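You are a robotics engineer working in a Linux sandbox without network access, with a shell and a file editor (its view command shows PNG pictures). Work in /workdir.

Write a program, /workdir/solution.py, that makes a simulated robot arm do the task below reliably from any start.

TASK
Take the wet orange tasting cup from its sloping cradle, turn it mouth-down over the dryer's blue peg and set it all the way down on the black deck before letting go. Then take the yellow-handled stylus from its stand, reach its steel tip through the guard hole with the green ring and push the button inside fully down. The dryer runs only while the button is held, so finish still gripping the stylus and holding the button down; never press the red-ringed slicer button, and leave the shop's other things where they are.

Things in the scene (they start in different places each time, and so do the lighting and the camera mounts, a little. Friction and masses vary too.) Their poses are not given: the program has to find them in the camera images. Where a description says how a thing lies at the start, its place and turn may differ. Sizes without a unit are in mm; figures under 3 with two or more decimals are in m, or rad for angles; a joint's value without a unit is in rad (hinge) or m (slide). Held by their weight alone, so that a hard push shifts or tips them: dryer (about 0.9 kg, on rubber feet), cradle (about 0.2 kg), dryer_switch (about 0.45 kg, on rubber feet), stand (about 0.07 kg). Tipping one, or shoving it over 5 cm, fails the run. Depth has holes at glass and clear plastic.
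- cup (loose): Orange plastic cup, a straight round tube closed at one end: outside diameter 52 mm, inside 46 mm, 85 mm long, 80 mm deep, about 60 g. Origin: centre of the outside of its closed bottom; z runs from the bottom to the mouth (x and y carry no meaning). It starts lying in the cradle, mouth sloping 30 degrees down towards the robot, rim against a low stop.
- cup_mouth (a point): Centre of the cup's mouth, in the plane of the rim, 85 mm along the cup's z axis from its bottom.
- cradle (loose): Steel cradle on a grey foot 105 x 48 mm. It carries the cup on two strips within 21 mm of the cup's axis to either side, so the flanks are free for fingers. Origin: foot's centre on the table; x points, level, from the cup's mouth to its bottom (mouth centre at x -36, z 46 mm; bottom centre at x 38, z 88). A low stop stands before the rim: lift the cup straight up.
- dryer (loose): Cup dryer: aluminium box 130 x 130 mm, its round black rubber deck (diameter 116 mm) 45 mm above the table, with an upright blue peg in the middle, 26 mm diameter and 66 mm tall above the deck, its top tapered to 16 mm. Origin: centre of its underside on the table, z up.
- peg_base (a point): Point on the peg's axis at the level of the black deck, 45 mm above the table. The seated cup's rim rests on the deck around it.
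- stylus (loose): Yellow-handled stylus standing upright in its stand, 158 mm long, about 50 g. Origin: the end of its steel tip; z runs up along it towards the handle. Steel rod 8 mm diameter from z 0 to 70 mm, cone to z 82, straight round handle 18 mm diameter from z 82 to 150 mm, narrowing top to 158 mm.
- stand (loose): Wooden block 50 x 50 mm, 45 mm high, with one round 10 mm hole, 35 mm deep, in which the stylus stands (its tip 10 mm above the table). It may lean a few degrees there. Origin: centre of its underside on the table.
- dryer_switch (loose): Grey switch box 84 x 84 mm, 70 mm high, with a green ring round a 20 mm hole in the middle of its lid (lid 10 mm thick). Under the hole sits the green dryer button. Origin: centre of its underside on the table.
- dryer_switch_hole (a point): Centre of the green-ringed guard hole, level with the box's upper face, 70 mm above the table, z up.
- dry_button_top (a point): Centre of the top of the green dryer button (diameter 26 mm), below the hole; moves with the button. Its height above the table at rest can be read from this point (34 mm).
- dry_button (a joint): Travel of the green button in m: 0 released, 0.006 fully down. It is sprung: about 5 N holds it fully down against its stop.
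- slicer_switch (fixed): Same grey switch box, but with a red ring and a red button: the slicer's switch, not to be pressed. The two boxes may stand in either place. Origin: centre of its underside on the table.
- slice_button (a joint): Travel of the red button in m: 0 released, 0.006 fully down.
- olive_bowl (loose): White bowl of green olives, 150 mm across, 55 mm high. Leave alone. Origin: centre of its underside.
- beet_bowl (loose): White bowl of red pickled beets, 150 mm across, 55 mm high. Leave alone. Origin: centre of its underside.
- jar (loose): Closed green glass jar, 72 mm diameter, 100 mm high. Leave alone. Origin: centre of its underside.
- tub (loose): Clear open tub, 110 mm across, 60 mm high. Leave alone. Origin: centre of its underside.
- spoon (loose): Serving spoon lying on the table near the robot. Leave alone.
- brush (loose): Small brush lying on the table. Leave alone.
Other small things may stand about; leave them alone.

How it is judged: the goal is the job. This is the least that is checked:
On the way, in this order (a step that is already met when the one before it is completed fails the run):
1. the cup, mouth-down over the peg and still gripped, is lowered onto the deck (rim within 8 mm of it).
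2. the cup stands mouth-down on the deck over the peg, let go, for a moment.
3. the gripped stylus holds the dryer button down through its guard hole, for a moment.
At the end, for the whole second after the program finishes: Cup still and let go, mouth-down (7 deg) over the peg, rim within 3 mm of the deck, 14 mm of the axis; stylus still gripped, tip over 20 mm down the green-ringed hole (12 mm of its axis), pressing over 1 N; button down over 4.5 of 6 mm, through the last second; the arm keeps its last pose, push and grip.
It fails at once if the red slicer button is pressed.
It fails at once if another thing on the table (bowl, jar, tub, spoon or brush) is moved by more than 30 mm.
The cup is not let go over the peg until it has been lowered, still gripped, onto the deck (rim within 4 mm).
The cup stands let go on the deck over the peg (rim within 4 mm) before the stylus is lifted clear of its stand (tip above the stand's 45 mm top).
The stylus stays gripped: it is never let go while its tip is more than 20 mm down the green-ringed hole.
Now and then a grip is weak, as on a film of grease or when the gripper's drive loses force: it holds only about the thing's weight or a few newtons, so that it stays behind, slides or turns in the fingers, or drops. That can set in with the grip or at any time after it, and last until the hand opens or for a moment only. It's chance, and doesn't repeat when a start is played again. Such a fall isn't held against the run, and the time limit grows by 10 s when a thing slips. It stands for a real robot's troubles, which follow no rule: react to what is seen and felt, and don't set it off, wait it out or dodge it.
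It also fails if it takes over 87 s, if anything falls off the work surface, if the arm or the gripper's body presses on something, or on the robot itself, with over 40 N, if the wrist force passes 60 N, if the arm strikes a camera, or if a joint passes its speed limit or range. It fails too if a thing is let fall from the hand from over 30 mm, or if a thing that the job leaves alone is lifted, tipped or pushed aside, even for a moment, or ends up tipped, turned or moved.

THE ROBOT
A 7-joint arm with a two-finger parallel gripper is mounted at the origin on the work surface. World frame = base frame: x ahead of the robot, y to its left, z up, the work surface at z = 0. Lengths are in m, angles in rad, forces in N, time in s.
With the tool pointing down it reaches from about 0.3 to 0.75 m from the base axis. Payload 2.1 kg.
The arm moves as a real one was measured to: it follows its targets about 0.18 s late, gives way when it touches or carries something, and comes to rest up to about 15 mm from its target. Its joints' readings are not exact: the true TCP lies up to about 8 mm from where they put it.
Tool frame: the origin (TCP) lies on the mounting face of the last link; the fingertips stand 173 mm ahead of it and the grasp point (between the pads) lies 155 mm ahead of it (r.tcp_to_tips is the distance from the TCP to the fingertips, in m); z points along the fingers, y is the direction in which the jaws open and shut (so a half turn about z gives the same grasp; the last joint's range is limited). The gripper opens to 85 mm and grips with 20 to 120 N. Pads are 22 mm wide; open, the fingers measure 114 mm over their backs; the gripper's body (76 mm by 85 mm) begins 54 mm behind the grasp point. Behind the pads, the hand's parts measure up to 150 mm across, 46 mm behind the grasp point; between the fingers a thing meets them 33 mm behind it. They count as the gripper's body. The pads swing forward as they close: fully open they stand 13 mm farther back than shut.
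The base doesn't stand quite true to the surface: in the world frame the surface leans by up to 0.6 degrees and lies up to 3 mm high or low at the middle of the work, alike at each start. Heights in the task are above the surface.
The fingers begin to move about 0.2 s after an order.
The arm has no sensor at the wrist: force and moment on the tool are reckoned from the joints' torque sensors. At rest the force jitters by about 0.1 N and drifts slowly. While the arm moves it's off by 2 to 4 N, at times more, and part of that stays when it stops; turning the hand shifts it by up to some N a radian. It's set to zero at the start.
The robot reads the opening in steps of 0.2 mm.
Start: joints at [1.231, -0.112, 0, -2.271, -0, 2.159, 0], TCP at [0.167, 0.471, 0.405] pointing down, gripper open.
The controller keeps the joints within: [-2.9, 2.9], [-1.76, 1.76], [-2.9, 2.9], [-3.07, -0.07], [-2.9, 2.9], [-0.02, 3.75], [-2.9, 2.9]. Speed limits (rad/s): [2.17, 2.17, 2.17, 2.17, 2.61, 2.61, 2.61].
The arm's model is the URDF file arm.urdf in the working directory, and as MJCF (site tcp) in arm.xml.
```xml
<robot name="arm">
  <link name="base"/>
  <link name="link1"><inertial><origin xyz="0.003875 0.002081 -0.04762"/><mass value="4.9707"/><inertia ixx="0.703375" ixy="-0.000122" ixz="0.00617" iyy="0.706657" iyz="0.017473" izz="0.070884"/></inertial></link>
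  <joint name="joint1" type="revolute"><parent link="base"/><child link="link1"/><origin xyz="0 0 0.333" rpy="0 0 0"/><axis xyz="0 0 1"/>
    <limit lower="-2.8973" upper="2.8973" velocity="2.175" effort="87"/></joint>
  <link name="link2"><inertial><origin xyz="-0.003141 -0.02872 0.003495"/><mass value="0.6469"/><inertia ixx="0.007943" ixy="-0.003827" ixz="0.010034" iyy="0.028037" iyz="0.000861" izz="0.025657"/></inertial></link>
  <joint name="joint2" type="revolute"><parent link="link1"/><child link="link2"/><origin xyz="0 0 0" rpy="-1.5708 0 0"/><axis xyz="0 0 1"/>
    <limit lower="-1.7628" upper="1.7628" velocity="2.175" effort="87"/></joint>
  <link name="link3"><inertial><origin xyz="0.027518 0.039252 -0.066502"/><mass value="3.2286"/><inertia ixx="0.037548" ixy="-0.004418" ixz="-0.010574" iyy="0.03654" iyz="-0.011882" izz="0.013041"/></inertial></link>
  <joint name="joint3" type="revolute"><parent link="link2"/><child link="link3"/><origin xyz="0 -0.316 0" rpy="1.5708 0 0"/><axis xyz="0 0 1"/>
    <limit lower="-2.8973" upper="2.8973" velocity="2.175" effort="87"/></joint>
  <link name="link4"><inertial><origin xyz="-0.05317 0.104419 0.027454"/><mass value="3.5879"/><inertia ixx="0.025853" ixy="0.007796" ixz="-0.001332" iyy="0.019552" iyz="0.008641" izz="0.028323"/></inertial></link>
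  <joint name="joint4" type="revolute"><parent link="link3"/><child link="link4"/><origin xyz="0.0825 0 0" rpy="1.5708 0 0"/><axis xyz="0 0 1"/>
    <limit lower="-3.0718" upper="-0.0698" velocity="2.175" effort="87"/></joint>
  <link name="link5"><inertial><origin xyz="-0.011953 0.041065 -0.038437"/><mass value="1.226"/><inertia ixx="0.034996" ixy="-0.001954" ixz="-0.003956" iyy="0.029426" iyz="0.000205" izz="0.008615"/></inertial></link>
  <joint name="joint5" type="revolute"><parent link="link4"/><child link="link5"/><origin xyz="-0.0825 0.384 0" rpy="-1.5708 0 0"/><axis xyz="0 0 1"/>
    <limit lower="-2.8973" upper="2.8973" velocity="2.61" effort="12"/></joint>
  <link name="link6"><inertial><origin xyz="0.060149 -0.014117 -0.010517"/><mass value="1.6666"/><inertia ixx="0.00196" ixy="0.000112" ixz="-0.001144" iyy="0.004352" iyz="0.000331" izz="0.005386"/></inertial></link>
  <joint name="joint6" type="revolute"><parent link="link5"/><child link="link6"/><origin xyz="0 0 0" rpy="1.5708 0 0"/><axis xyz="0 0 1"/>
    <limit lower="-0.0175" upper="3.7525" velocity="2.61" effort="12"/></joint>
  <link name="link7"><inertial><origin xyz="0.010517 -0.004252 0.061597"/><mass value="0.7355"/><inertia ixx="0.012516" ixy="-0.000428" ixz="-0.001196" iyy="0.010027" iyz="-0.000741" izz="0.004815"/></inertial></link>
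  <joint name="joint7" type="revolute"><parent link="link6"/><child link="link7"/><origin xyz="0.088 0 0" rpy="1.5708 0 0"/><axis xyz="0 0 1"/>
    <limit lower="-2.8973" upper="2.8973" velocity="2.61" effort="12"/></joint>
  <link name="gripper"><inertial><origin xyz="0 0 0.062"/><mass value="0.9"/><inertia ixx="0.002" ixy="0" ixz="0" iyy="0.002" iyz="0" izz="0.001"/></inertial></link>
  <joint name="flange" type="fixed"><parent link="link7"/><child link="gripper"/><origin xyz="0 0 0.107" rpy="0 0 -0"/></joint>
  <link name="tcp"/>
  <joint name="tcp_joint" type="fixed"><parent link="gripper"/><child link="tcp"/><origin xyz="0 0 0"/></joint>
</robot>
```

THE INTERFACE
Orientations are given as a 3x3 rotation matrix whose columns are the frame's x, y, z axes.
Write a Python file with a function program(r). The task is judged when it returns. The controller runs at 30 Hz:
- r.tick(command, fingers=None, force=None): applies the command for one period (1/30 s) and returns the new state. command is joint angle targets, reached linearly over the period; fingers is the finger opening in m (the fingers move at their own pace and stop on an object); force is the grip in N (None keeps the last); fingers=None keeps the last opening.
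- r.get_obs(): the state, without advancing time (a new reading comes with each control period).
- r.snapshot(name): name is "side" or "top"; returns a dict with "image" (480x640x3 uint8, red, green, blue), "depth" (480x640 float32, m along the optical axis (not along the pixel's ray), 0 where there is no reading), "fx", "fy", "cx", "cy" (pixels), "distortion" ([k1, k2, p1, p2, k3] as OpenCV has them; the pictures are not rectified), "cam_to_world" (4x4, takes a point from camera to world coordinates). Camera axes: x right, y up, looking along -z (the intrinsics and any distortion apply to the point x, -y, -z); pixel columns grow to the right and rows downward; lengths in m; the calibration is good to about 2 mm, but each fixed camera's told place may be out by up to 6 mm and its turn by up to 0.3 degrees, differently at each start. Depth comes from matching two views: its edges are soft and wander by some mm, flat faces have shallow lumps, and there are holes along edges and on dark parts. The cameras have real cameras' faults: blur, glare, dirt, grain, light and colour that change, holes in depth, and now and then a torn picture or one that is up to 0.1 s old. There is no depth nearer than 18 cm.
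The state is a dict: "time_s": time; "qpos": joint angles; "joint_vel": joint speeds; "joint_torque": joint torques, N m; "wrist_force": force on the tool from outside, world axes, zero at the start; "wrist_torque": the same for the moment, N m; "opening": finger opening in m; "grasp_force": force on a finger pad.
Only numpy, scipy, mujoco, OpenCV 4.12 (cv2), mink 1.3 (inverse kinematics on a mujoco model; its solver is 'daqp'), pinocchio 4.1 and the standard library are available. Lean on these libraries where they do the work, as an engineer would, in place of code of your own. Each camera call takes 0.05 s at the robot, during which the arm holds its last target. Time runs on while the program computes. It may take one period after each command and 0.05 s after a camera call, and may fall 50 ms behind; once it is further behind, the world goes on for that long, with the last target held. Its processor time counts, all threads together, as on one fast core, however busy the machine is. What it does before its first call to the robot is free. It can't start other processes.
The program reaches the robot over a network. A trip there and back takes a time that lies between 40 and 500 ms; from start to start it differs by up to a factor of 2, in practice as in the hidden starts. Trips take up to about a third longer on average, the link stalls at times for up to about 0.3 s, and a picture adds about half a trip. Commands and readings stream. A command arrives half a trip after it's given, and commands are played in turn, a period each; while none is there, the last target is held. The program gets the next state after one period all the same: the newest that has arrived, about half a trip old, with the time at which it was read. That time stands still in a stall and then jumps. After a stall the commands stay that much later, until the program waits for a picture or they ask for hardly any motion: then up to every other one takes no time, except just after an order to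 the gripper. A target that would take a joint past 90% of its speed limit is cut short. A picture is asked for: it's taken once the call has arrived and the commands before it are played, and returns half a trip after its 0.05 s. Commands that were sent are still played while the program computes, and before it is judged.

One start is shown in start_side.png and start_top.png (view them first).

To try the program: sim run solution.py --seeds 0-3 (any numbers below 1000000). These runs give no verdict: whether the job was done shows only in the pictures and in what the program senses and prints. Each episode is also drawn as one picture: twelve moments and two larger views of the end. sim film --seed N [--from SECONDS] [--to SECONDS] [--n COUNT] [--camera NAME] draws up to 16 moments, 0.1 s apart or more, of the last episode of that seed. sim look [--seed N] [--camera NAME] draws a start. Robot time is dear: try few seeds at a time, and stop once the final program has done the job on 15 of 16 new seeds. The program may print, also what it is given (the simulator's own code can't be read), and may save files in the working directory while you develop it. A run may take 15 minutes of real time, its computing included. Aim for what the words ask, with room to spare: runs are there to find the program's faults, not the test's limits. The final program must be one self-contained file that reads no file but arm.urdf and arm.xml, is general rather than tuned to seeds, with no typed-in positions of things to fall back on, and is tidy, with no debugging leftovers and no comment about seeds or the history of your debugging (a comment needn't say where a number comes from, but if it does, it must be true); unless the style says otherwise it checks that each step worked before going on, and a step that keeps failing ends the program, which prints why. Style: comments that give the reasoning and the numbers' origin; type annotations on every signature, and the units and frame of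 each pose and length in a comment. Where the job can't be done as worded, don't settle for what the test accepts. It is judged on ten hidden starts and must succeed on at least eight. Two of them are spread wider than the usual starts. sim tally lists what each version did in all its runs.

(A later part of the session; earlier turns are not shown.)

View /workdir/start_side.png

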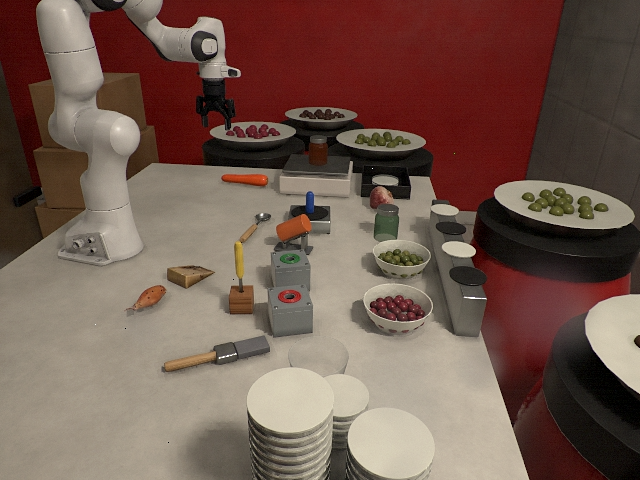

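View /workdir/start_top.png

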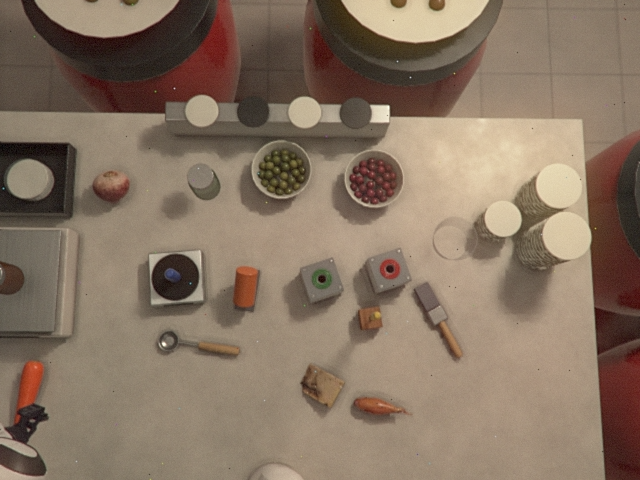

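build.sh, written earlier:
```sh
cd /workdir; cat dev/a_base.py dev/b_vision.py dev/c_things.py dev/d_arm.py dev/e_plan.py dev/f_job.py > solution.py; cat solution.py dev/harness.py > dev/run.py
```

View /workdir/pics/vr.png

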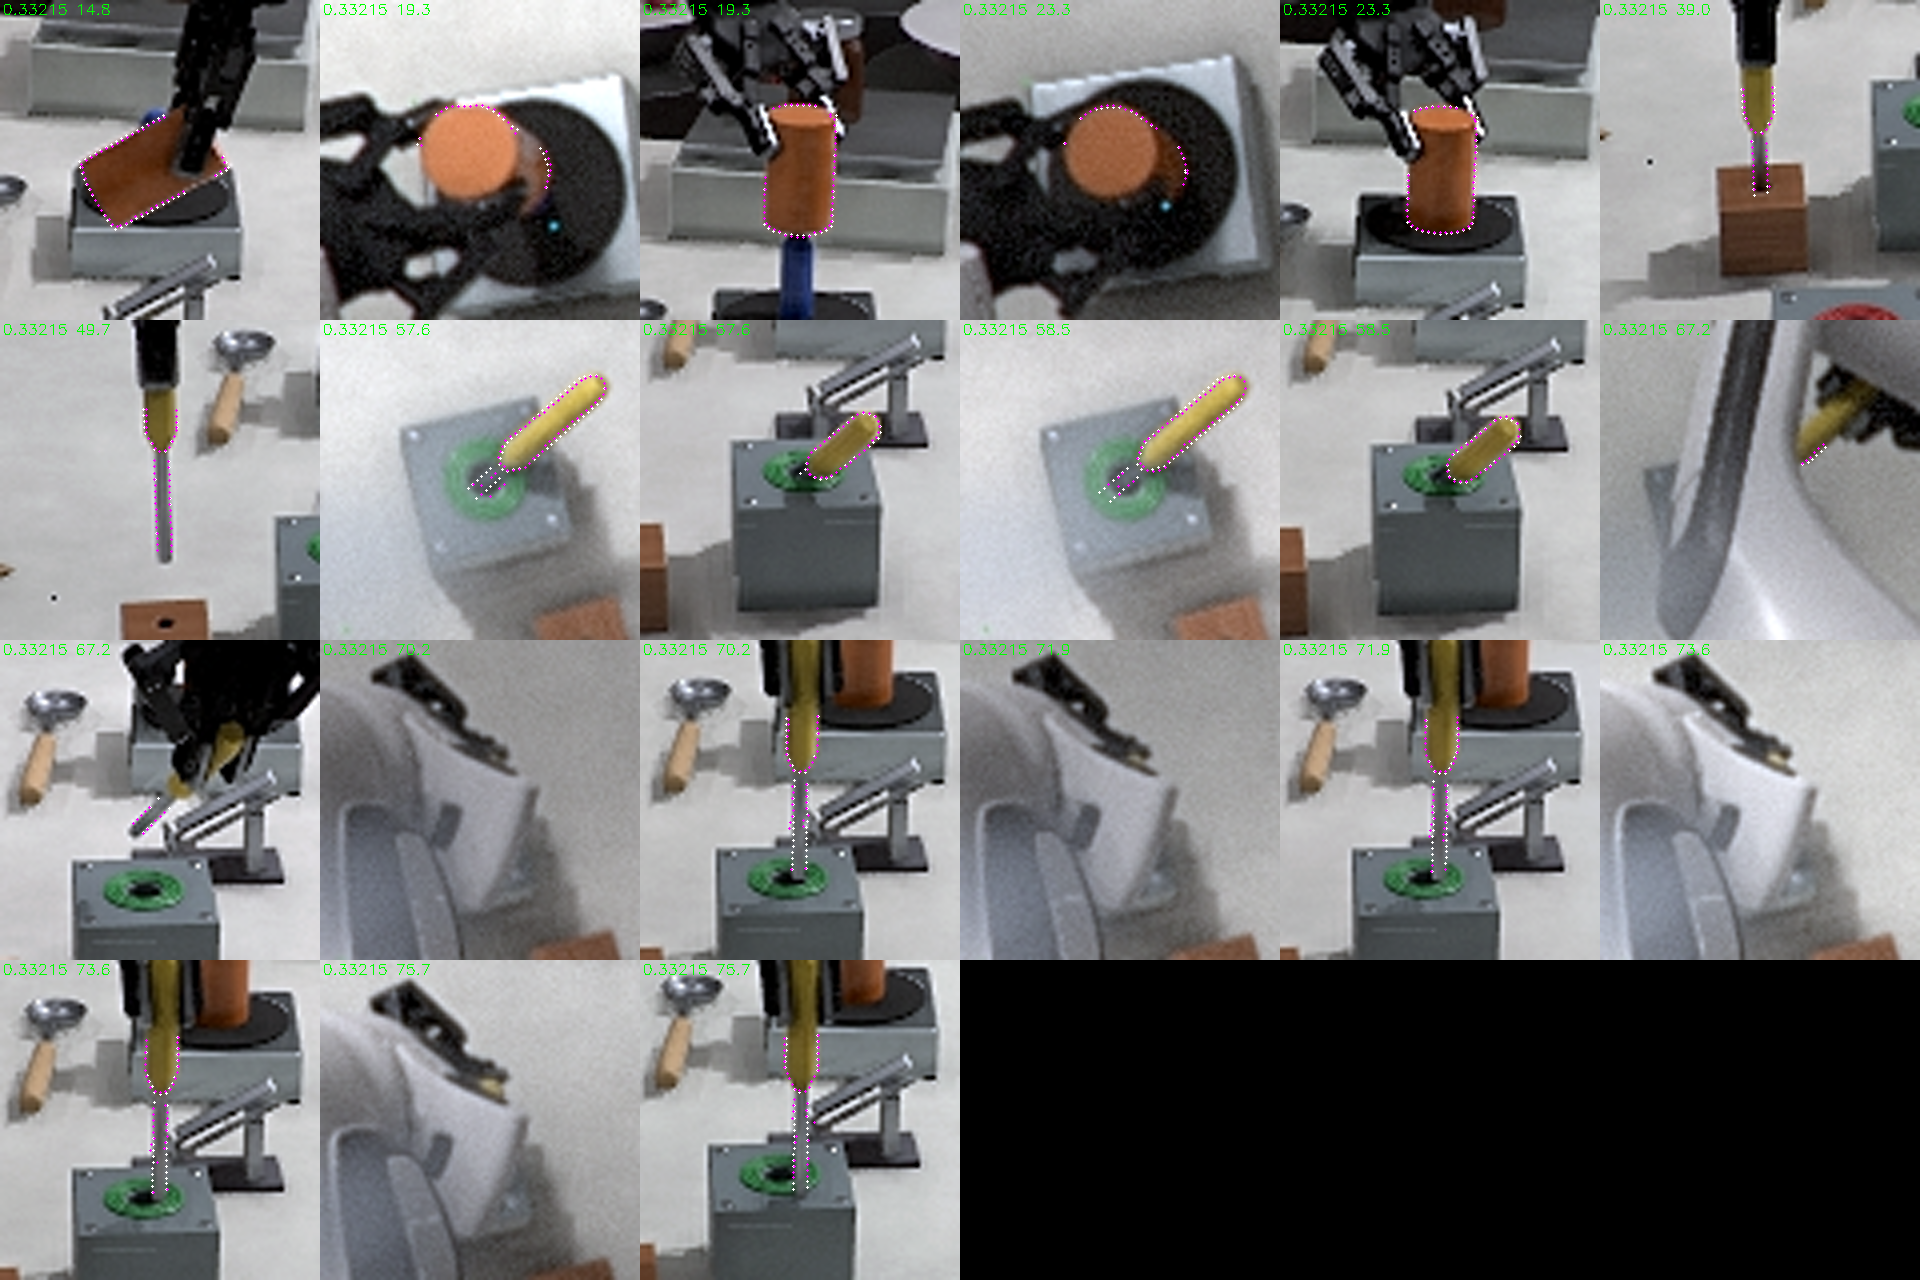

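```bash
cd /workdir && python - <<'E'
import sys; sys.path.insert(0,'dev')
from edit import sub
sub('dev/f_job.py',
('''        # Straight up; but along its own axis if it stands in a hole or over the peg.
        lift = LIFT * UP
        if rest[2, 2] > 0.7:''','''        # Straight up; but along its own axis if it may be in a hole or over the peg. The guard hole
        # lets the stylus lean about 45 degrees, and the cup in its cradle leans 60.
        lift = LIFT * UP
        if angle_between(rest[:3, 2], UP) < np.radians(52):'''),
('''            if self.measure_held(STYLUS)[2, 3] < LID_HEIGHT - 0.008:
                break
''','''            if self.measure_held(STYLUS)[2, 3] < LID_HEIGHT - 0.008:
                break
            ring = fit_standing(self.look(("side",))[0], RINGS["green"], hole)  # the box is loose
            if ring is not None and np.linalg.norm(ring - hole) > 0.005:
                self.scene.hole = ring
                raise StepFailed("the switch box has been shifted")
'''))
sub('dev/b_vision.py',("true fits reach 0.8, mere grain 0.6","most true fits pass 0.8, empty air stays near 0.5 or under"))
E
sed -i 's/CLEAR = 0.7  # share.*/CLEAR = 0.7  # share of an outline that proves a thing is there: most true fits pass 0.8, empty air reached 0.5/' dev/b_vision.py
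sh dev/build.sh
cat > /tmp/c.py <<'E'
import sys; sys.path.insert(0,'dev')
from vr import *
sh,log,fits,S=load('0.33215')
print(S.hole*1e3)
for k,(m,o,x) in enumerate(sh):
    if m=='side' and o['time_s']>20:
        p=fit_standing(View(S.cameras[m],[x]),RINGS['green'],S.hole); print(round(o['time_s'],1),None if p is None else (p-S.hole)*1e3)
K=Kinematics(); tiles=[]
for key in ('0.36118','0.33625','0.36338','0.33215'):
  sh,log,fits,S=load(key)
  for k in range(6,len(sh)-1):
    m,o,x=sh[k]
    if m=='top' and o['opening']<.002 and sh[k+1][0]=='side' and np.linalg.norm(K.hand(o['qpos'])[:3,3]-[.167,.471,.25])>.05:
        hand=pose_of([0,0,0],S.lean)@K.hand(o['qpos'])
        if hand[2,2]<-.9: continue
        V=[View(S.cameras[m],[x]) for m,_,x in sh[k:k+2]]
        f=fit_outline(V,[TIPS],hand,pose_of(hand[:3,3]),[.01]*3+[0]*3,WIDE); e=[fit_outline([v],[TIPS],f.pose,f.pose,[1e-4]*3+[0]*3,(2,)) for v in V]
        print(key,round(o['time_s'],1),hand[:3,3]*1e3,(f.pose-hand)[:3,3]*1e3,[(g.hits,round(g.share,2)) for g in e])
        if key=='0.36118': tiles+=[draw(v,[TIPS],f.pose,30,5) for v in V]
while len(tiles)%6: tiles.append(tiles[0]*0)
cv2.imwrite('pics/vr.png',np.vstack([np.hstack(tiles[i:i+6]) for i in range(0,len(tiles),6)]))
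E
OMP_NUM_THREADS=1 python /tmp/c.py
```

View /workdir/pics/vr.png

```text
[ 534.  -140.6   70. ]
22.7 [-0.5  1.   0. ]
25.7 [-0.5  1.   0. ]
31.0 [-0.4  1.   0. ]
38.7 [-0.5  1.   0. ]
43.2 [-0.5  1.   0. ]
49.4 [-0.4  1.   0. ]
51.5 [-0.4  0.8  0. ]
53.2 [0.1 1.  0. ]
56.9 [-0.   1.1  0. ]
57.6 [0.  1.1 0. ]
66.6 [-13.4  20.1   0. ]
69.6 [-13.4  20.1   0. ]
71.3 [-13.4  20.1   0. ]
72.9 [-13.3  20.1   0. ]
75.0 [-13.1  20.3   0. ]
0.36118 5.2 [524.2  64.8 129. ] [ 6.2  0.2 -1.4] [(0, 0.0), (16, 1.0)]
0.36118 9.9 [555.3 -54.7 169.6] [ 5.1  5.4 -4. ] [(20, 1.0), (20, 1.0)]
0.36118 9.9 [555.3 -54.7 169.6] [ 5.1  5.5 -4. ] [(19, 0.95), (20, 1.0)]
0.36118 44.0 [ 366.2 -267.6  133.4] [ 4.6  4.7 -4.5] [(20, 1.0), (23, 1.0)]
0.33625 5.5 [ 366.1 -208.4  130.2] [-0.7 -5.  -2.5] [(20, 1.0), (18, 1.0)]
0.33625 5.5 [ 366.1 -208.4  130.2] [-0.7 -5.  -2.6] [(20, 1.0), (17, 1.0)]
0.33625 32.7 [ 424.5 -268.5  131.6] [-1.  -5.2 -2.2] [(17, 1.0), (23, 1.0)]
0.36338 5.2 [492.9 -68.6 168.8] [ 5.6  6.3 -2.7] [(19, 0.95), (20, 1.0)]
0.36338 5.2 [492.9 -68.6 168.8] [ 5.6  6.3 -2.7] [(19, 0.95), (20, 1.0)]
0.36338 40.3 [ 449.5 -270.4  133.5] [ 6.5  5.2 -2.4] [(20, 1.0), (17, 0.85)]
0.33215 5.6 [ 414.1 -110.7  169.8] [-5.4 -0.  -5.1] [(19, 0.95), (21, 1.0)]
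0.33215 5.6 [ 414.1 -110.7  169.8] [-5.4 -0.  -5.1] [(19, 0.95), (21, 1.0)]
0.33215 31.0 [ 381.3 -260.7  174.5] [-5.2 -0.8 -4.7] [(20, 0.95), (24, 1.0)]
```

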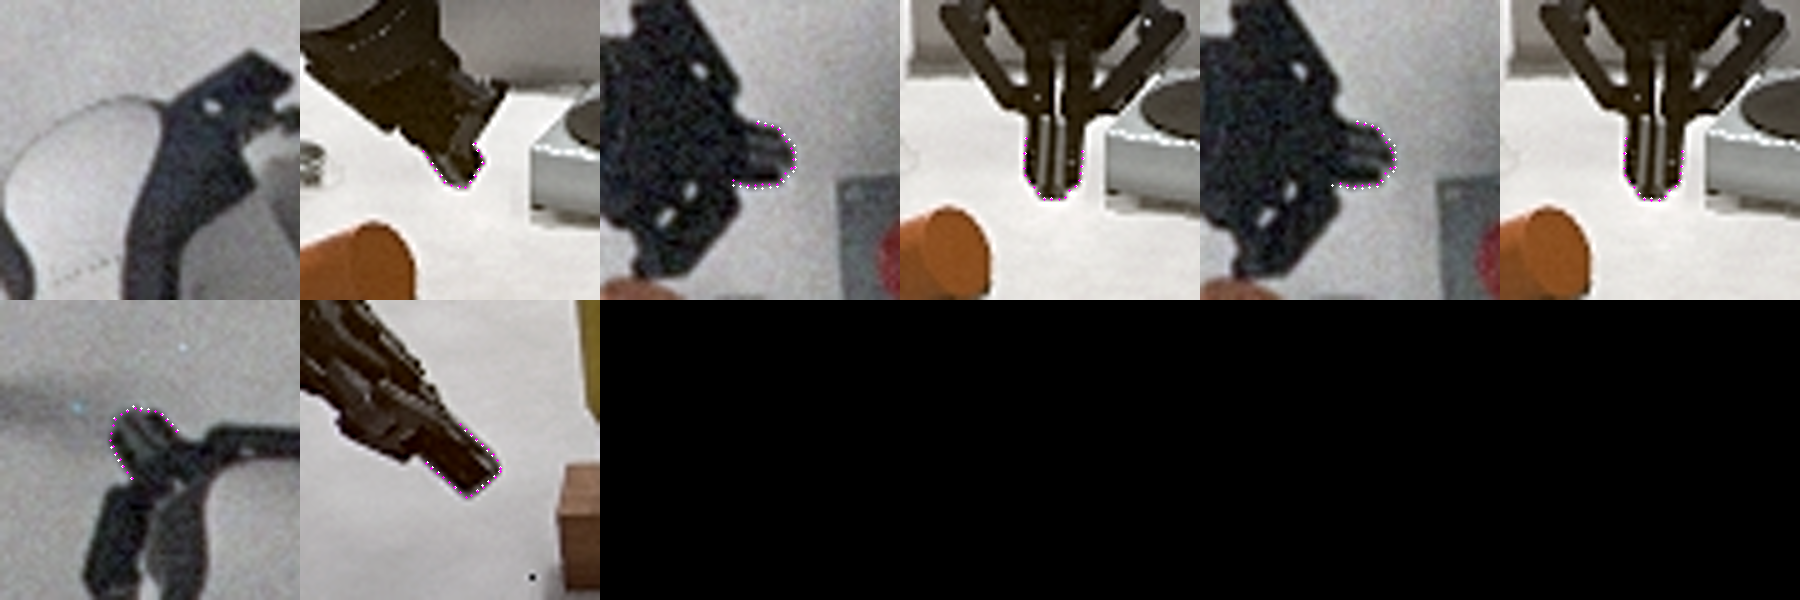

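```bash
cd /workdir && cat > /tmp/c2.py <<'E'
import sys,glob; sys.path.insert(0,'dev')
from vr import *
K=Kinematics()
for f in sorted(glob.glob('data/run_0.*.pkl')):
  key=f[9:-4]
  try: sh,log,fits,S=load(key)
  except Exception as e: print(key,e); continue
  last=None
  for k in range(6,len(sh)-1):
    m,o,x=sh[k]
    if m=='top' and o['opening']<.002 and sh[k+1][0]=='side' and o['time_s']!=last:
        last=o['time_s']; hand=pose_of([0,0,0],S.lean)@K.hand(o['qpos'])
        if not -.85<hand[2,2]<-.79: continue
        V=[View(S.cameras[m],[x]) for m,_,x in sh[k:k+2]]
        f=fit_outline(V,[TIPS],hand,pose_of(hand[:3,3]),[.01]*3+[0]*3,WIDE); e=[fit_outline([v],[TIPS],f.pose,f.pose,[1e-4]*3+[0]*3,(2,)) for v in V]
        print(key,round(o['time_s'],1),hand[:3,3]*1e3,'blind %.2f'%blindness(hand,S.cameras),[(g.hits,round(g.share,2)) for g in e])
E
OMP_NUM_THREADS=1 python /tmp/c2.py; grep -n "switch box has been\|np.radians(52)\|^CLEAR" solution.py
```

```text
0.33215 5.6 [ 414.1 -110.7  169.8] blind 0.92 [(19, 0.95), (21, 1.0)]
0.33215 31.0 [ 381.3 -260.7  174.5] blind 0.75 [(20, 0.95), (24, 1.0)]
0.33345 5.3 [495.8  24.5 129.6] blind 0.61 [(20, 1.0), (19, 1.0)]
0.33345 17.3 [584.4 168.  209.2] blind 0.15 [(20, 0.91), (17, 0.89)]
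0.33345 71.7 [ 359.6 -203.7  175.2] blind 0.90 [(21, 1.0), (20, 1.0)]
0.33625 5.5 [ 366.1 -208.4  130.2] blind 0.93 [(20, 1.0), (18, 1.0)]
0.33625 32.7 [ 424.5 -268.5  131.6] blind 0.79 [(17, 1.0), (23, 1.0)]
0.33774 5.5 [414.8   4.1 169.2] blind 0.67 [(20, 1.0), (20, 1.0)]
0.33774 30.1 [ 381.4 -146.6  134.6] blind 0.90 [(14, 1.0), (21, 1.0)]
0.34541 5.4 [384.8 -16.7 169.5] blind 0.76 [(17, 0.94), (20, 1.0)]
0.34541 29.6 [ 385.8 -199.8  172.9] blind 0.95 [(21, 1.0), (17, 1.0)]
0.34845 4.3 [383.1 102.5 129.6] blind 0.47 [(18, 1.0), (16, 0.89)]
0.34845 28.1 [ 445.6 -273.2  133.7] blind 1.65 [(19, 1.0), (16, 0.84)]
0.35379 4.8 [414.5   9.4 169.4] blind 0.65 [(20, 1.0), (20, 1.0)]
0.35379 25.9 [ 473.9 -237.8  133.3] blind 0.92 [(14, 1.0), (23, 1.0)]
0.36118 5.2 [524.2  64.8 129. ] blind 1.75 [(0, 0.0), (16, 1.0)]
0.36118 9.9 [555.3 -54.7 169.6] blind 0.80 [(20, 1.0), (20, 1.0)]
0.36118 44.0 [ 366.2 -267.6  133.4] blind 0.64 [(20, 1.0), (23, 1.0)]
0.36338 5.2 [492.9 -68.6 168.8] blind 0.86 [(19, 0.95), (20, 1.0)]
0.36338 40.3 [ 449.5 -270.4  133.5] blind 1.60 [(20, 1.0), (17, 0.85)]
0.36632 5.3 [388.  -87.1 209.3] blind 0.92 [(18, 1.0), (21, 1.0)]
0.36632 48.7 [ 376.2 -250.2  173.7] blind 0.67 [(21, 1.0), (23, 1.0)]
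214:CLEAR = 0.7  # share of an outline that proves a thing is there: most true fits pass 0.8, empty air reached 0.5
1271:        if angle_between(rest[:3, 2], UP) < np.radians(52):
1431:                raise StepFailed("the switch box has been shifted")
```

```bash
cd /workdir && python - <<'E'
import sys; sys.path.insert(0,'dev')
from edit import sub
sub('dev/f_job.py',
('''            # Leaning 35 degrees takes the wrist out of the top camera's way.
''','''            # The hand leans 35 degrees; to hide nothing, its wrist must be 30 off the top camera's line.
            sight = self.scene.cameras["top"].pose[:3, 3] - spot
'''),
('''                       if clearance(h, boxes, obstacles) > 0.035 and (q := self.arm.posture(h)) is not None]
''','''                       if angle_between(-h[:3, 2], sight) > np.radians(30) and clearance(h, boxes, obstacles) > 0.035
                       and (q := self.arm.posture(h)) is not None]
'''))
E
sh dev/build.sh; awk 'length>120{print FILENAME": "FNR": "length}' solution.py; for s in 1 2; do OMP_NUM_THREADS=1 python dev/t9.py wide $s 2>&1 | tail -3 & done; wait
cat dev/run.py > dev/injA.py; echo "HOOK=inject(('stylus','line_up',22,12,.006))" >> dev/injA.py; sim run dev/injA.py --seeds 22
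```

```text
0 Counter({'ok': 120, 'skip': 2}) [[27.8   1.35]
 [29.3   1.38]]
0 Counter({'ok': 120, 'skip': 7}) [[27.85  1.35]
 [29.67  1.38]]
seed 22: ran (72.84 s, 5.17 s of it while the program computed)
  peaks (forces smoothed over 0.04 s; joint_speed as a share of its limit): {'wrist_N': 13.24, 'joint_speed': 0.61}
  printed:
    [  2.0]  locate cup [503.4  37.6  45.6] ax[57.6 10.8 30.1]
    [  2.0]  locate stylus [ 436.6 -202.2    9.5] ax[ 0.2  0.3 89.6]
    [  2.0] peg [520.2 229.9  45. ] hole [ 534.  -140.6   70. ] delay 0.31
    [  5.5] calib [-5.3 -0.2 -5.2] at [ 408.9 -111.   164. ] ax[  0.1 -34.5 -55.5]
    [ 11.4]  correct [0.9 0.8 0.1]
    [ 11.4]  trim [0.9 0.8 0.1] [557.8  49.7  82. ] ax[-14.5  -3.2 -75.1] q [0.1, 0.46, -0.01, -1.89, -0.03, 2.11, -0.11]
    [ 12.2]  fingers 50.9 gf 62 F [-0.   1.5  0.9]
    [ 14.6]  held cup [503.9  38.6 119.7] ax[57.5 10.9 30.2] vs exp [-0.3 -0.1 -1.1] 0.1deg 49 1.00 open 50.9 gf 62 F [-2.3  2.8  0.6]
    [ 19.1]  held cup [522.3 227.1 120.1] ax[-0.1  0.2 89.8] vs exp [ 2.4 -2.5 -1.6] 0.6deg 65 0.89 open 50.9 gf 62 F [ 1.6  2.2 -0.4]
    [ 20.4]  correct [-0.6 -0.5 -0.8]
    [ 21.1]  held cup [519.6 229.1 122.2] ax[-0.   0.1 89.9] vs exp [ 0.3 -0.6 -0. ] 0.4deg 64 0.89 open 50.9 gf 62 F [ 1.3  1.7 -0.7]
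    [ 23.4]  lower True [ 0.  -0.4 -0.7] F [ 1.2  2.2 -0.2]
    [ 24.5]  lower False [ 0.1 -0.2  3.9] F [-1.1  1.1  3.9]
    [ 25.1]  held cup [520.6 228.6  44. ] ax[-0.2  0.3 89.7] vs exp [ 0.5 -1.3  1.1] 0.6deg 71 1.00 open 50.9 gf 63 F [-1.1  1.3  4. ]
    [ 26.1]  fingers 84.9 gf 0 F [1.7 2.6 0.7]
    The cup stands on the deck.
    [ 32.4] calib [-5.2 -0.8 -4.7] at [ 376.1 -261.3  169.7] ax[ 29.5  16.6 -55.3]
    [ 38.0]  trim [ 0.  -0.3  0. ] [ 436.9 -201.4  140.5] ax[ -0.2  -0.3 -89.6] q [-0.43, 0.02, -0.0, -2.42, -0.0, 2.45, -0.7]
    [ 38.8]  fingers 16.3 gf 78 F [-1.2  1.4  1. ]
    [ 41.3]  held stylus [ 436.5 -201.3   85.7] ax[ 0.3  0.4 89.5] vs exp [-0.2 -0.   0.9] 0.2deg 50 1.00 open 16.3 gf 78 F [0.1 1.5 0. ]
    [ 42.1] INJECT ['stylus', 'line_up', 22, 12, 0.006, 12, 0.022261999999999997]
    Try 1 with the stylus failed: the stylus has slipped out of the fingers.
    [ 49.1]  locate stylus [ 514.7 -110.3   32.9] ax[ 21.7 -39.7  42.4]
    [ 50.0]  locate stylus [ 514.6 -110.6   32.8] ax[ 21.8 -39.6  42.5]
    [ 55.2]  trim [0.5 0.1 0.1] [ 563.2 -194.1  121.3] ax[-11.1  19.3 -67.5] q [-0.47, 0.56, 0.06, -1.63, 0.21, 1.88, 0.53]
    [ 56.0]  fingers 16.4 gf 78 F [0.9 3.6 1. ]
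    [ 59.3]  held stylus [ 557.2 -183.1  105. ] ax[ 21.7 -38.6  43.5] vs exp [ 0.7 -1.  -2.1] 0.6deg 8 1.00 open 16.4 gf 78 F [2.  4.2 0. ]
    [ 60.1]  held stylus [ 557.2 -183.1  105. ] ax[ 21.7 -38.6  43.5] vs exp [ 0.7 -1.  -2.2] 0.6deg 8 1.00 open 16.4 gf 78 F [2.  4.2 0. ]
    [ 60.9]  held stylus [ 557.2 -183.1  105. ] ax[ 21.7 -38.6  43.5] vs exp [ 0.7 -1.  -2.1] 0.6deg 8 1.00 open 16.4 gf 78 F [2.  4.3 0.1]
    The stylus cannot be made out in the hand; going by touch.
    [ 64.3]  held stylus [ 531.8 -140.    81.9] ax[ 0.2 -0.2 89.8] vs exp [-0.5 -0.3  0.5] 0.0deg 46 1.00 open 16.4 gf 78 F [ 1.3  1.6 -0.5]
    [ 65.4]  correct [-0.7  0.3 -0.8]
    [ 66.0]  held stylus [ 532.8 -140.2   81.2] ax[ 0.1 -0.1 89.8] vs exp [-0.2 -0.2 -0. ] 0.0deg 45 1.00 open 16.4 gf 78 F [ 1.2  1.6 -0.8]
    [ 68.0]  lower True [-0.5  0.6 -0.8] F [2.7 2.2 0.5]
    [ 68.7]  held stylus [ 532.9 -139.7   41.8] ax[ 0.2  0.  89.8] vs exp [-0.1  0.1  0.6] 0.1deg 35 0.96 open 16.4 gf 78 F [2.8 2.1 0.6]
    [ 71.3]  held stylus [ 532.6 -139.7   25.5] ax[ 0.4 -0.  89.6] vs exp [ 0.1  0.  -0.8] 0.0deg 29 1.00 open 16.4 gf 79 F [ 1.4  2.6 13.4]
    The dryer's button is held down.
    [ 71.3] end F [ 1.4  2.6 13.4]
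    key 0.33215
seed 22 drawn, picture: /workdir/pics/film_32_22.png
1 run
```

```bash
cd /workdir && python - <<'E'
import sys; sys.path.insert(0,'dev')
from edit import sub
sub('dev/f_job.py',
('''                self.poses[CUP.name] = fit.pose
''','''                self.poses[CUP.name] = fit.pose
                aside = np.linalg.norm((fit.pose[:3, 3] - peg)[:2])
                print(f"The cup stands on the deck, {1000 * aside:.0f} mm off the peg's axis.")
'''),
('''            seen = self.measure_held(STYLUS)
            if seen[2, 3] < BUTTON_HEIGHT - 0.001 and arm.lift_force - free > 8:
''','''            height = self.measure_held(STYLUS)[2, 3]
            if height < BUTTON_HEIGHT - 0.001 and (felt := arm.lift_force - free) > 8:
                print(f"The button is held down with {felt:.0f} N, {1000 * (LID_HEIGHT - height):.0f} mm down the hole.")
'''),
('''        print("The cup stands on the deck.")
''',''),
('''        print("The dryer's button is held down.")
''',''))
E
sed -i 's/print(f"The button is held down with {felt:.0f} N, {1000 \* (LID_HEIGHT - height):.0f} mm down the hole.")/print(f"The button is held with {felt:.0f} N, {1000 * (LID_HEIGHT - height):.0f} mm down the hole.")/' dev/f_job.py
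sh dev/build.sh; awk 'length>120{print FILENAME": "FNR": "length}' solution.py; tail -25 solution.py; md5sum solution.py; sim run solution.py --seeds 100-103
```

```text
    """Whether a cup at this pose is over the peg (m, table frame), leans less than `lean` (rad),
    and has the lowest point of its rim within `height` (m) of the deck."""
    tilt = angle_between(cup[:3, 2], UP)
    return bool(np.linalg.norm((cup[:3, 3] - peg)[:2]) < 0.012 and tilt < lean
                and abs(cup[2, 3] - CUP.radius * np.sin(tilt) - peg[2]) < height)


def begin(robot: Any) -> Job:
    """Survey the table, with fresh pictures if the first ones will not do."""
    for attempt in range(TRIES):
        try:
            return Job(robot)
        except StepFailed as reason:
            print(f"Survey {attempt + 1} failed: {reason}.")
    raise StepFailed(f"the survey failed {TRIES} times")


def program(r: Any) -> None:
    """Do the task with the robot r; if a step keeps failing, stop and say why."""
    try:
        job = begin(r)
        job.deliver(CUP, job.seat_cup)
        job.deliver(STYLUS, job.press_button)
    except StepFailed as reason:
        print(f"Stopped: {reason}.")
5c714f12420ad5d86e1ef16bcbd778b9  solution.py
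seed 100: ran (59.28 s, 4.06 s of it while the program computed)
  peaks (forces smoothed over 0.04 s; joint_speed as a share of its limit): {'wrist_N': 14.39, 'joint_speed': 0.54}
  printed:
    The cup stands on the deck, 2 mm off the peg's axis.
    Try 1 with the stylus failed: the grip on the stylus gave way, so it was put back.
    The button is held with 14 N, 41 mm down the hole.
seed 101: stopped at 97.01 s: out of time (97.01 s, 5.11 s of it while the program computed)
  peaks (forces smoothed over 0.04 s; joint_speed as a share of its limit): {'wrist_N': 5.79, 'joint_speed': 0.5}
  printed:
    Try 1 with the cup failed: the grip on the cup gave way, so it was put back.
    Try 2 with the cup failed: the cup is not standing on the deck.
    Try 3 with the cup failed: the cup is not standing on the deck.
    Try 4 with the cup failed: the cup is not standing on the deck.
    Try 5 with the cup failed: the cup is not standing on the deck.
seed 102: ran (42.31 s, 3.5 s of it while the program computed)
  peaks (forces smoothed over 0.04 s; joint_speed as a share of its limit): {'wrist_N': 14.5, 'joint_speed': 0.61}
  printed:
    The cup stands on the deck, 1 mm off the peg's axis.
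    The button is held with 16 N, 42 mm down the hole.
seed 103: ran (56.52 s, 3.57 s of it while the program computed)
  peaks (forces smoothed over 0.04 s; joint_speed as a share of its limit): {'wrist_N': 13.68, 'joint_speed': 0.6}
  printed:
    The cup stands on the deck, 2 mm off the peg's axis.
    Try 1 with the stylus failed: the stylus will not stay lined up.
    The button is held with 14 N, 42 mm down the hole.
seed 100 drawn, picture: /workdir/pics/film_36_100.png
seed 101 drawn, picture: /workdir/pics/film_36_101.png
seed 102 drawn, picture: /workdir/pics/film_36_102.png
seed 103 drawn, picture: /workdir/pics/film_36_103.png
4 run
```

View /workdir/pics/film_36_101.png

```bash
cd /workdir && cat dev/run.py > dev/injA.py; cat >> dev/injA.py <<'E'
_fo=fit_outline
def fit_outline(views,parts,guess,frame,doubt,reaches):
    f=_fo(views,parts,guess,frame,doubt,reaches)
    if parts is CUP.parts and doubt[0]==0.005: print(_t(),'  check',_desc(f.pose),f.hits,'%.2f'%f.share); _S['r'].fits.append((len(_S['r'].shots),2,'cup',None,None,f.pose,_S['r'].last))
    return f
def _stop(j,*a):
    _S['k']=_S.get('k',0)+1
    if _S['k']>1: raise StepFailed('enough')
_wrap(Job,'deliver',before=_stop)
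TRIES=2
E
sim run dev/injA.py --seeds 101
```

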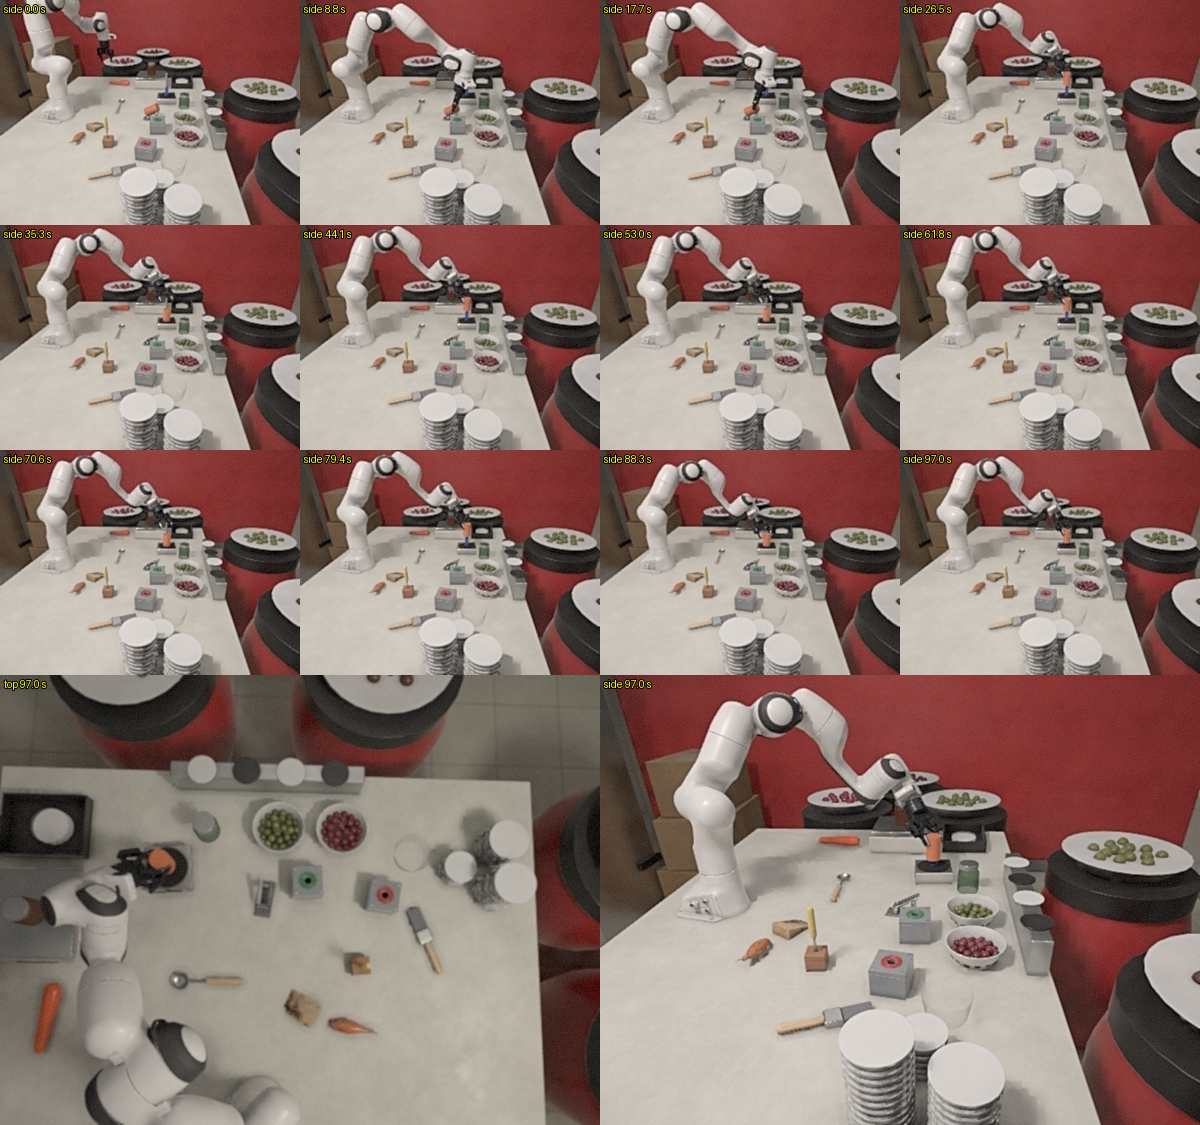

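```text
seed 101: ran (37.37 s, 2.17 s of it while the program computed)
  peaks (forces smoothed over 0.04 s; joint_speed as a share of its limit): {'wrist_N': 5.6, 'joint_speed': 0.5}
  printed:
    [  1.7]  locate cup [530.7   6.4  45. ] ax[58.9 -7.1 30.1]
    [  1.7]  locate stylus [ 379.2 -276.     9. ] ax[-0.   0.1 89.9]
    [  1.7] peg [644.5 278.3  45. ] hole [ 612.7 -121.8   70. ] delay 0.26
    [  4.7] calib [-0.3 -0.9 -4. ] at [471.6   6.7 125.5] ax[  0.  -34.6 -55.4]
    [  9.5]  trim [1.3 0.1 0.3] [585.9  -1.5  81.5] ax[-14.7   2.1 -75.1] q [-0.03, 0.52, 0.01, -1.8, 0.03, 2.08, 0.1]
    [ 10.2]  fingers 50.9 gf 62 F [ 4.1  0.8 -0.3]
    [ 12.5]  held cup [532.1   8.3 119.8] ax[58.5 -7.2 30.5] vs exp [ 0.4 -0.1 -0.6] 0.2deg 49 1.00 open 50.9 gf 62 F [ 2.5 -1.1 -1.4]
    [ 16.4]  held cup [642.4 280.3 119.1] ax[ 1.  -1.3 88.4] vs exp [-1.3  2.1 -2.5] 1.2deg 71 0.99 open 50.9 gf 62 F [ 4.1 -4.1  3.4]
    [ 17.4]  correct [-0.6 -0.8 -1.1]
    [ 17.9]  held cup [643.2 278.6 121.3] ax[ 0.6 -0.7 89. ] vs exp [-0.3  0.8 -0.6] 0.5deg 70 0.97 open 50.9 gf 62 F [ 3.8 -3.8  3.8]
    [ 20.1]  lower True [-0.7 -0.2 -0.8] F [ 5.2 -3.9  1.5]
    [ 21.2]  lower True [-0.1 -0.2  2.5] F [ 3.9 -3.9  4.7]
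    [ 22.4]  lower False [-0.  -0.   7.8] F [ 3.7 -4.3  6.9]
    [ 22.9]  held cup [644.3 277.6  42.3] ax[ 0.3 -0.4 89.6] vs exp [ 0.1 -0.7  1. ] 0.1deg 70 1.00 open 50.9 gf 62 F [ 3.8 -4.3  6.9]
    [ 23.8]  fingers 84.9 gf 0 F [ 4.6 -3.9  3.2]
    [ 25.6]   check [644.5 277.8  42.2] ax[ 0.7 -0.6 89. ] 103 1.00
    [ 26.2]   check [644.4 277.6  42.4] ax[ 0.7 -1.1 88.7] 101 1.00
    Try 1 with the cup failed: the cup is not standing on the deck.
    [ 31.5]  trim [-0.4 -0.6 -0.9] [642.1 279.7 108.8] ax[ 29.8 -29.7 -45.4] q [0.86, 0.63, -0.3, -1.74, -0.85, 2.32, 2.01]
    [ 32.3]  fingers 50.3 gf 62 F [ 5.4 -4.1  1. ]
    [ 33.4]  held cup [644.6 277.1  42.8] ax[ 0.5 -0.7 89.1] vs exp [ 0.9 -0.5  0.4] 0.3deg 70 1.00 open 50.3 gf 16 F [ 5.5 -3.4  1.1]
    [ 34.4]  lower True [ 0.4 -0.7  0.3] F [ 6.  -3.7  1.4]
    [ 35.1]  fingers 84.9 gf 0 F [ 5.8 -3.7  2.1]
    Try 2 with the cup failed: the grip on the cup gave way, so it was put back.
    Stopped: the step with the cup failed 2 times, last because the grip on the cup gave way, so it was put back.
    [ 35.9] end F [ 5.3 -1.1  2.9]
    key 0.35691
seed 101 drawn, picture: /workdir/pics/film_37_101.png
1 run
```

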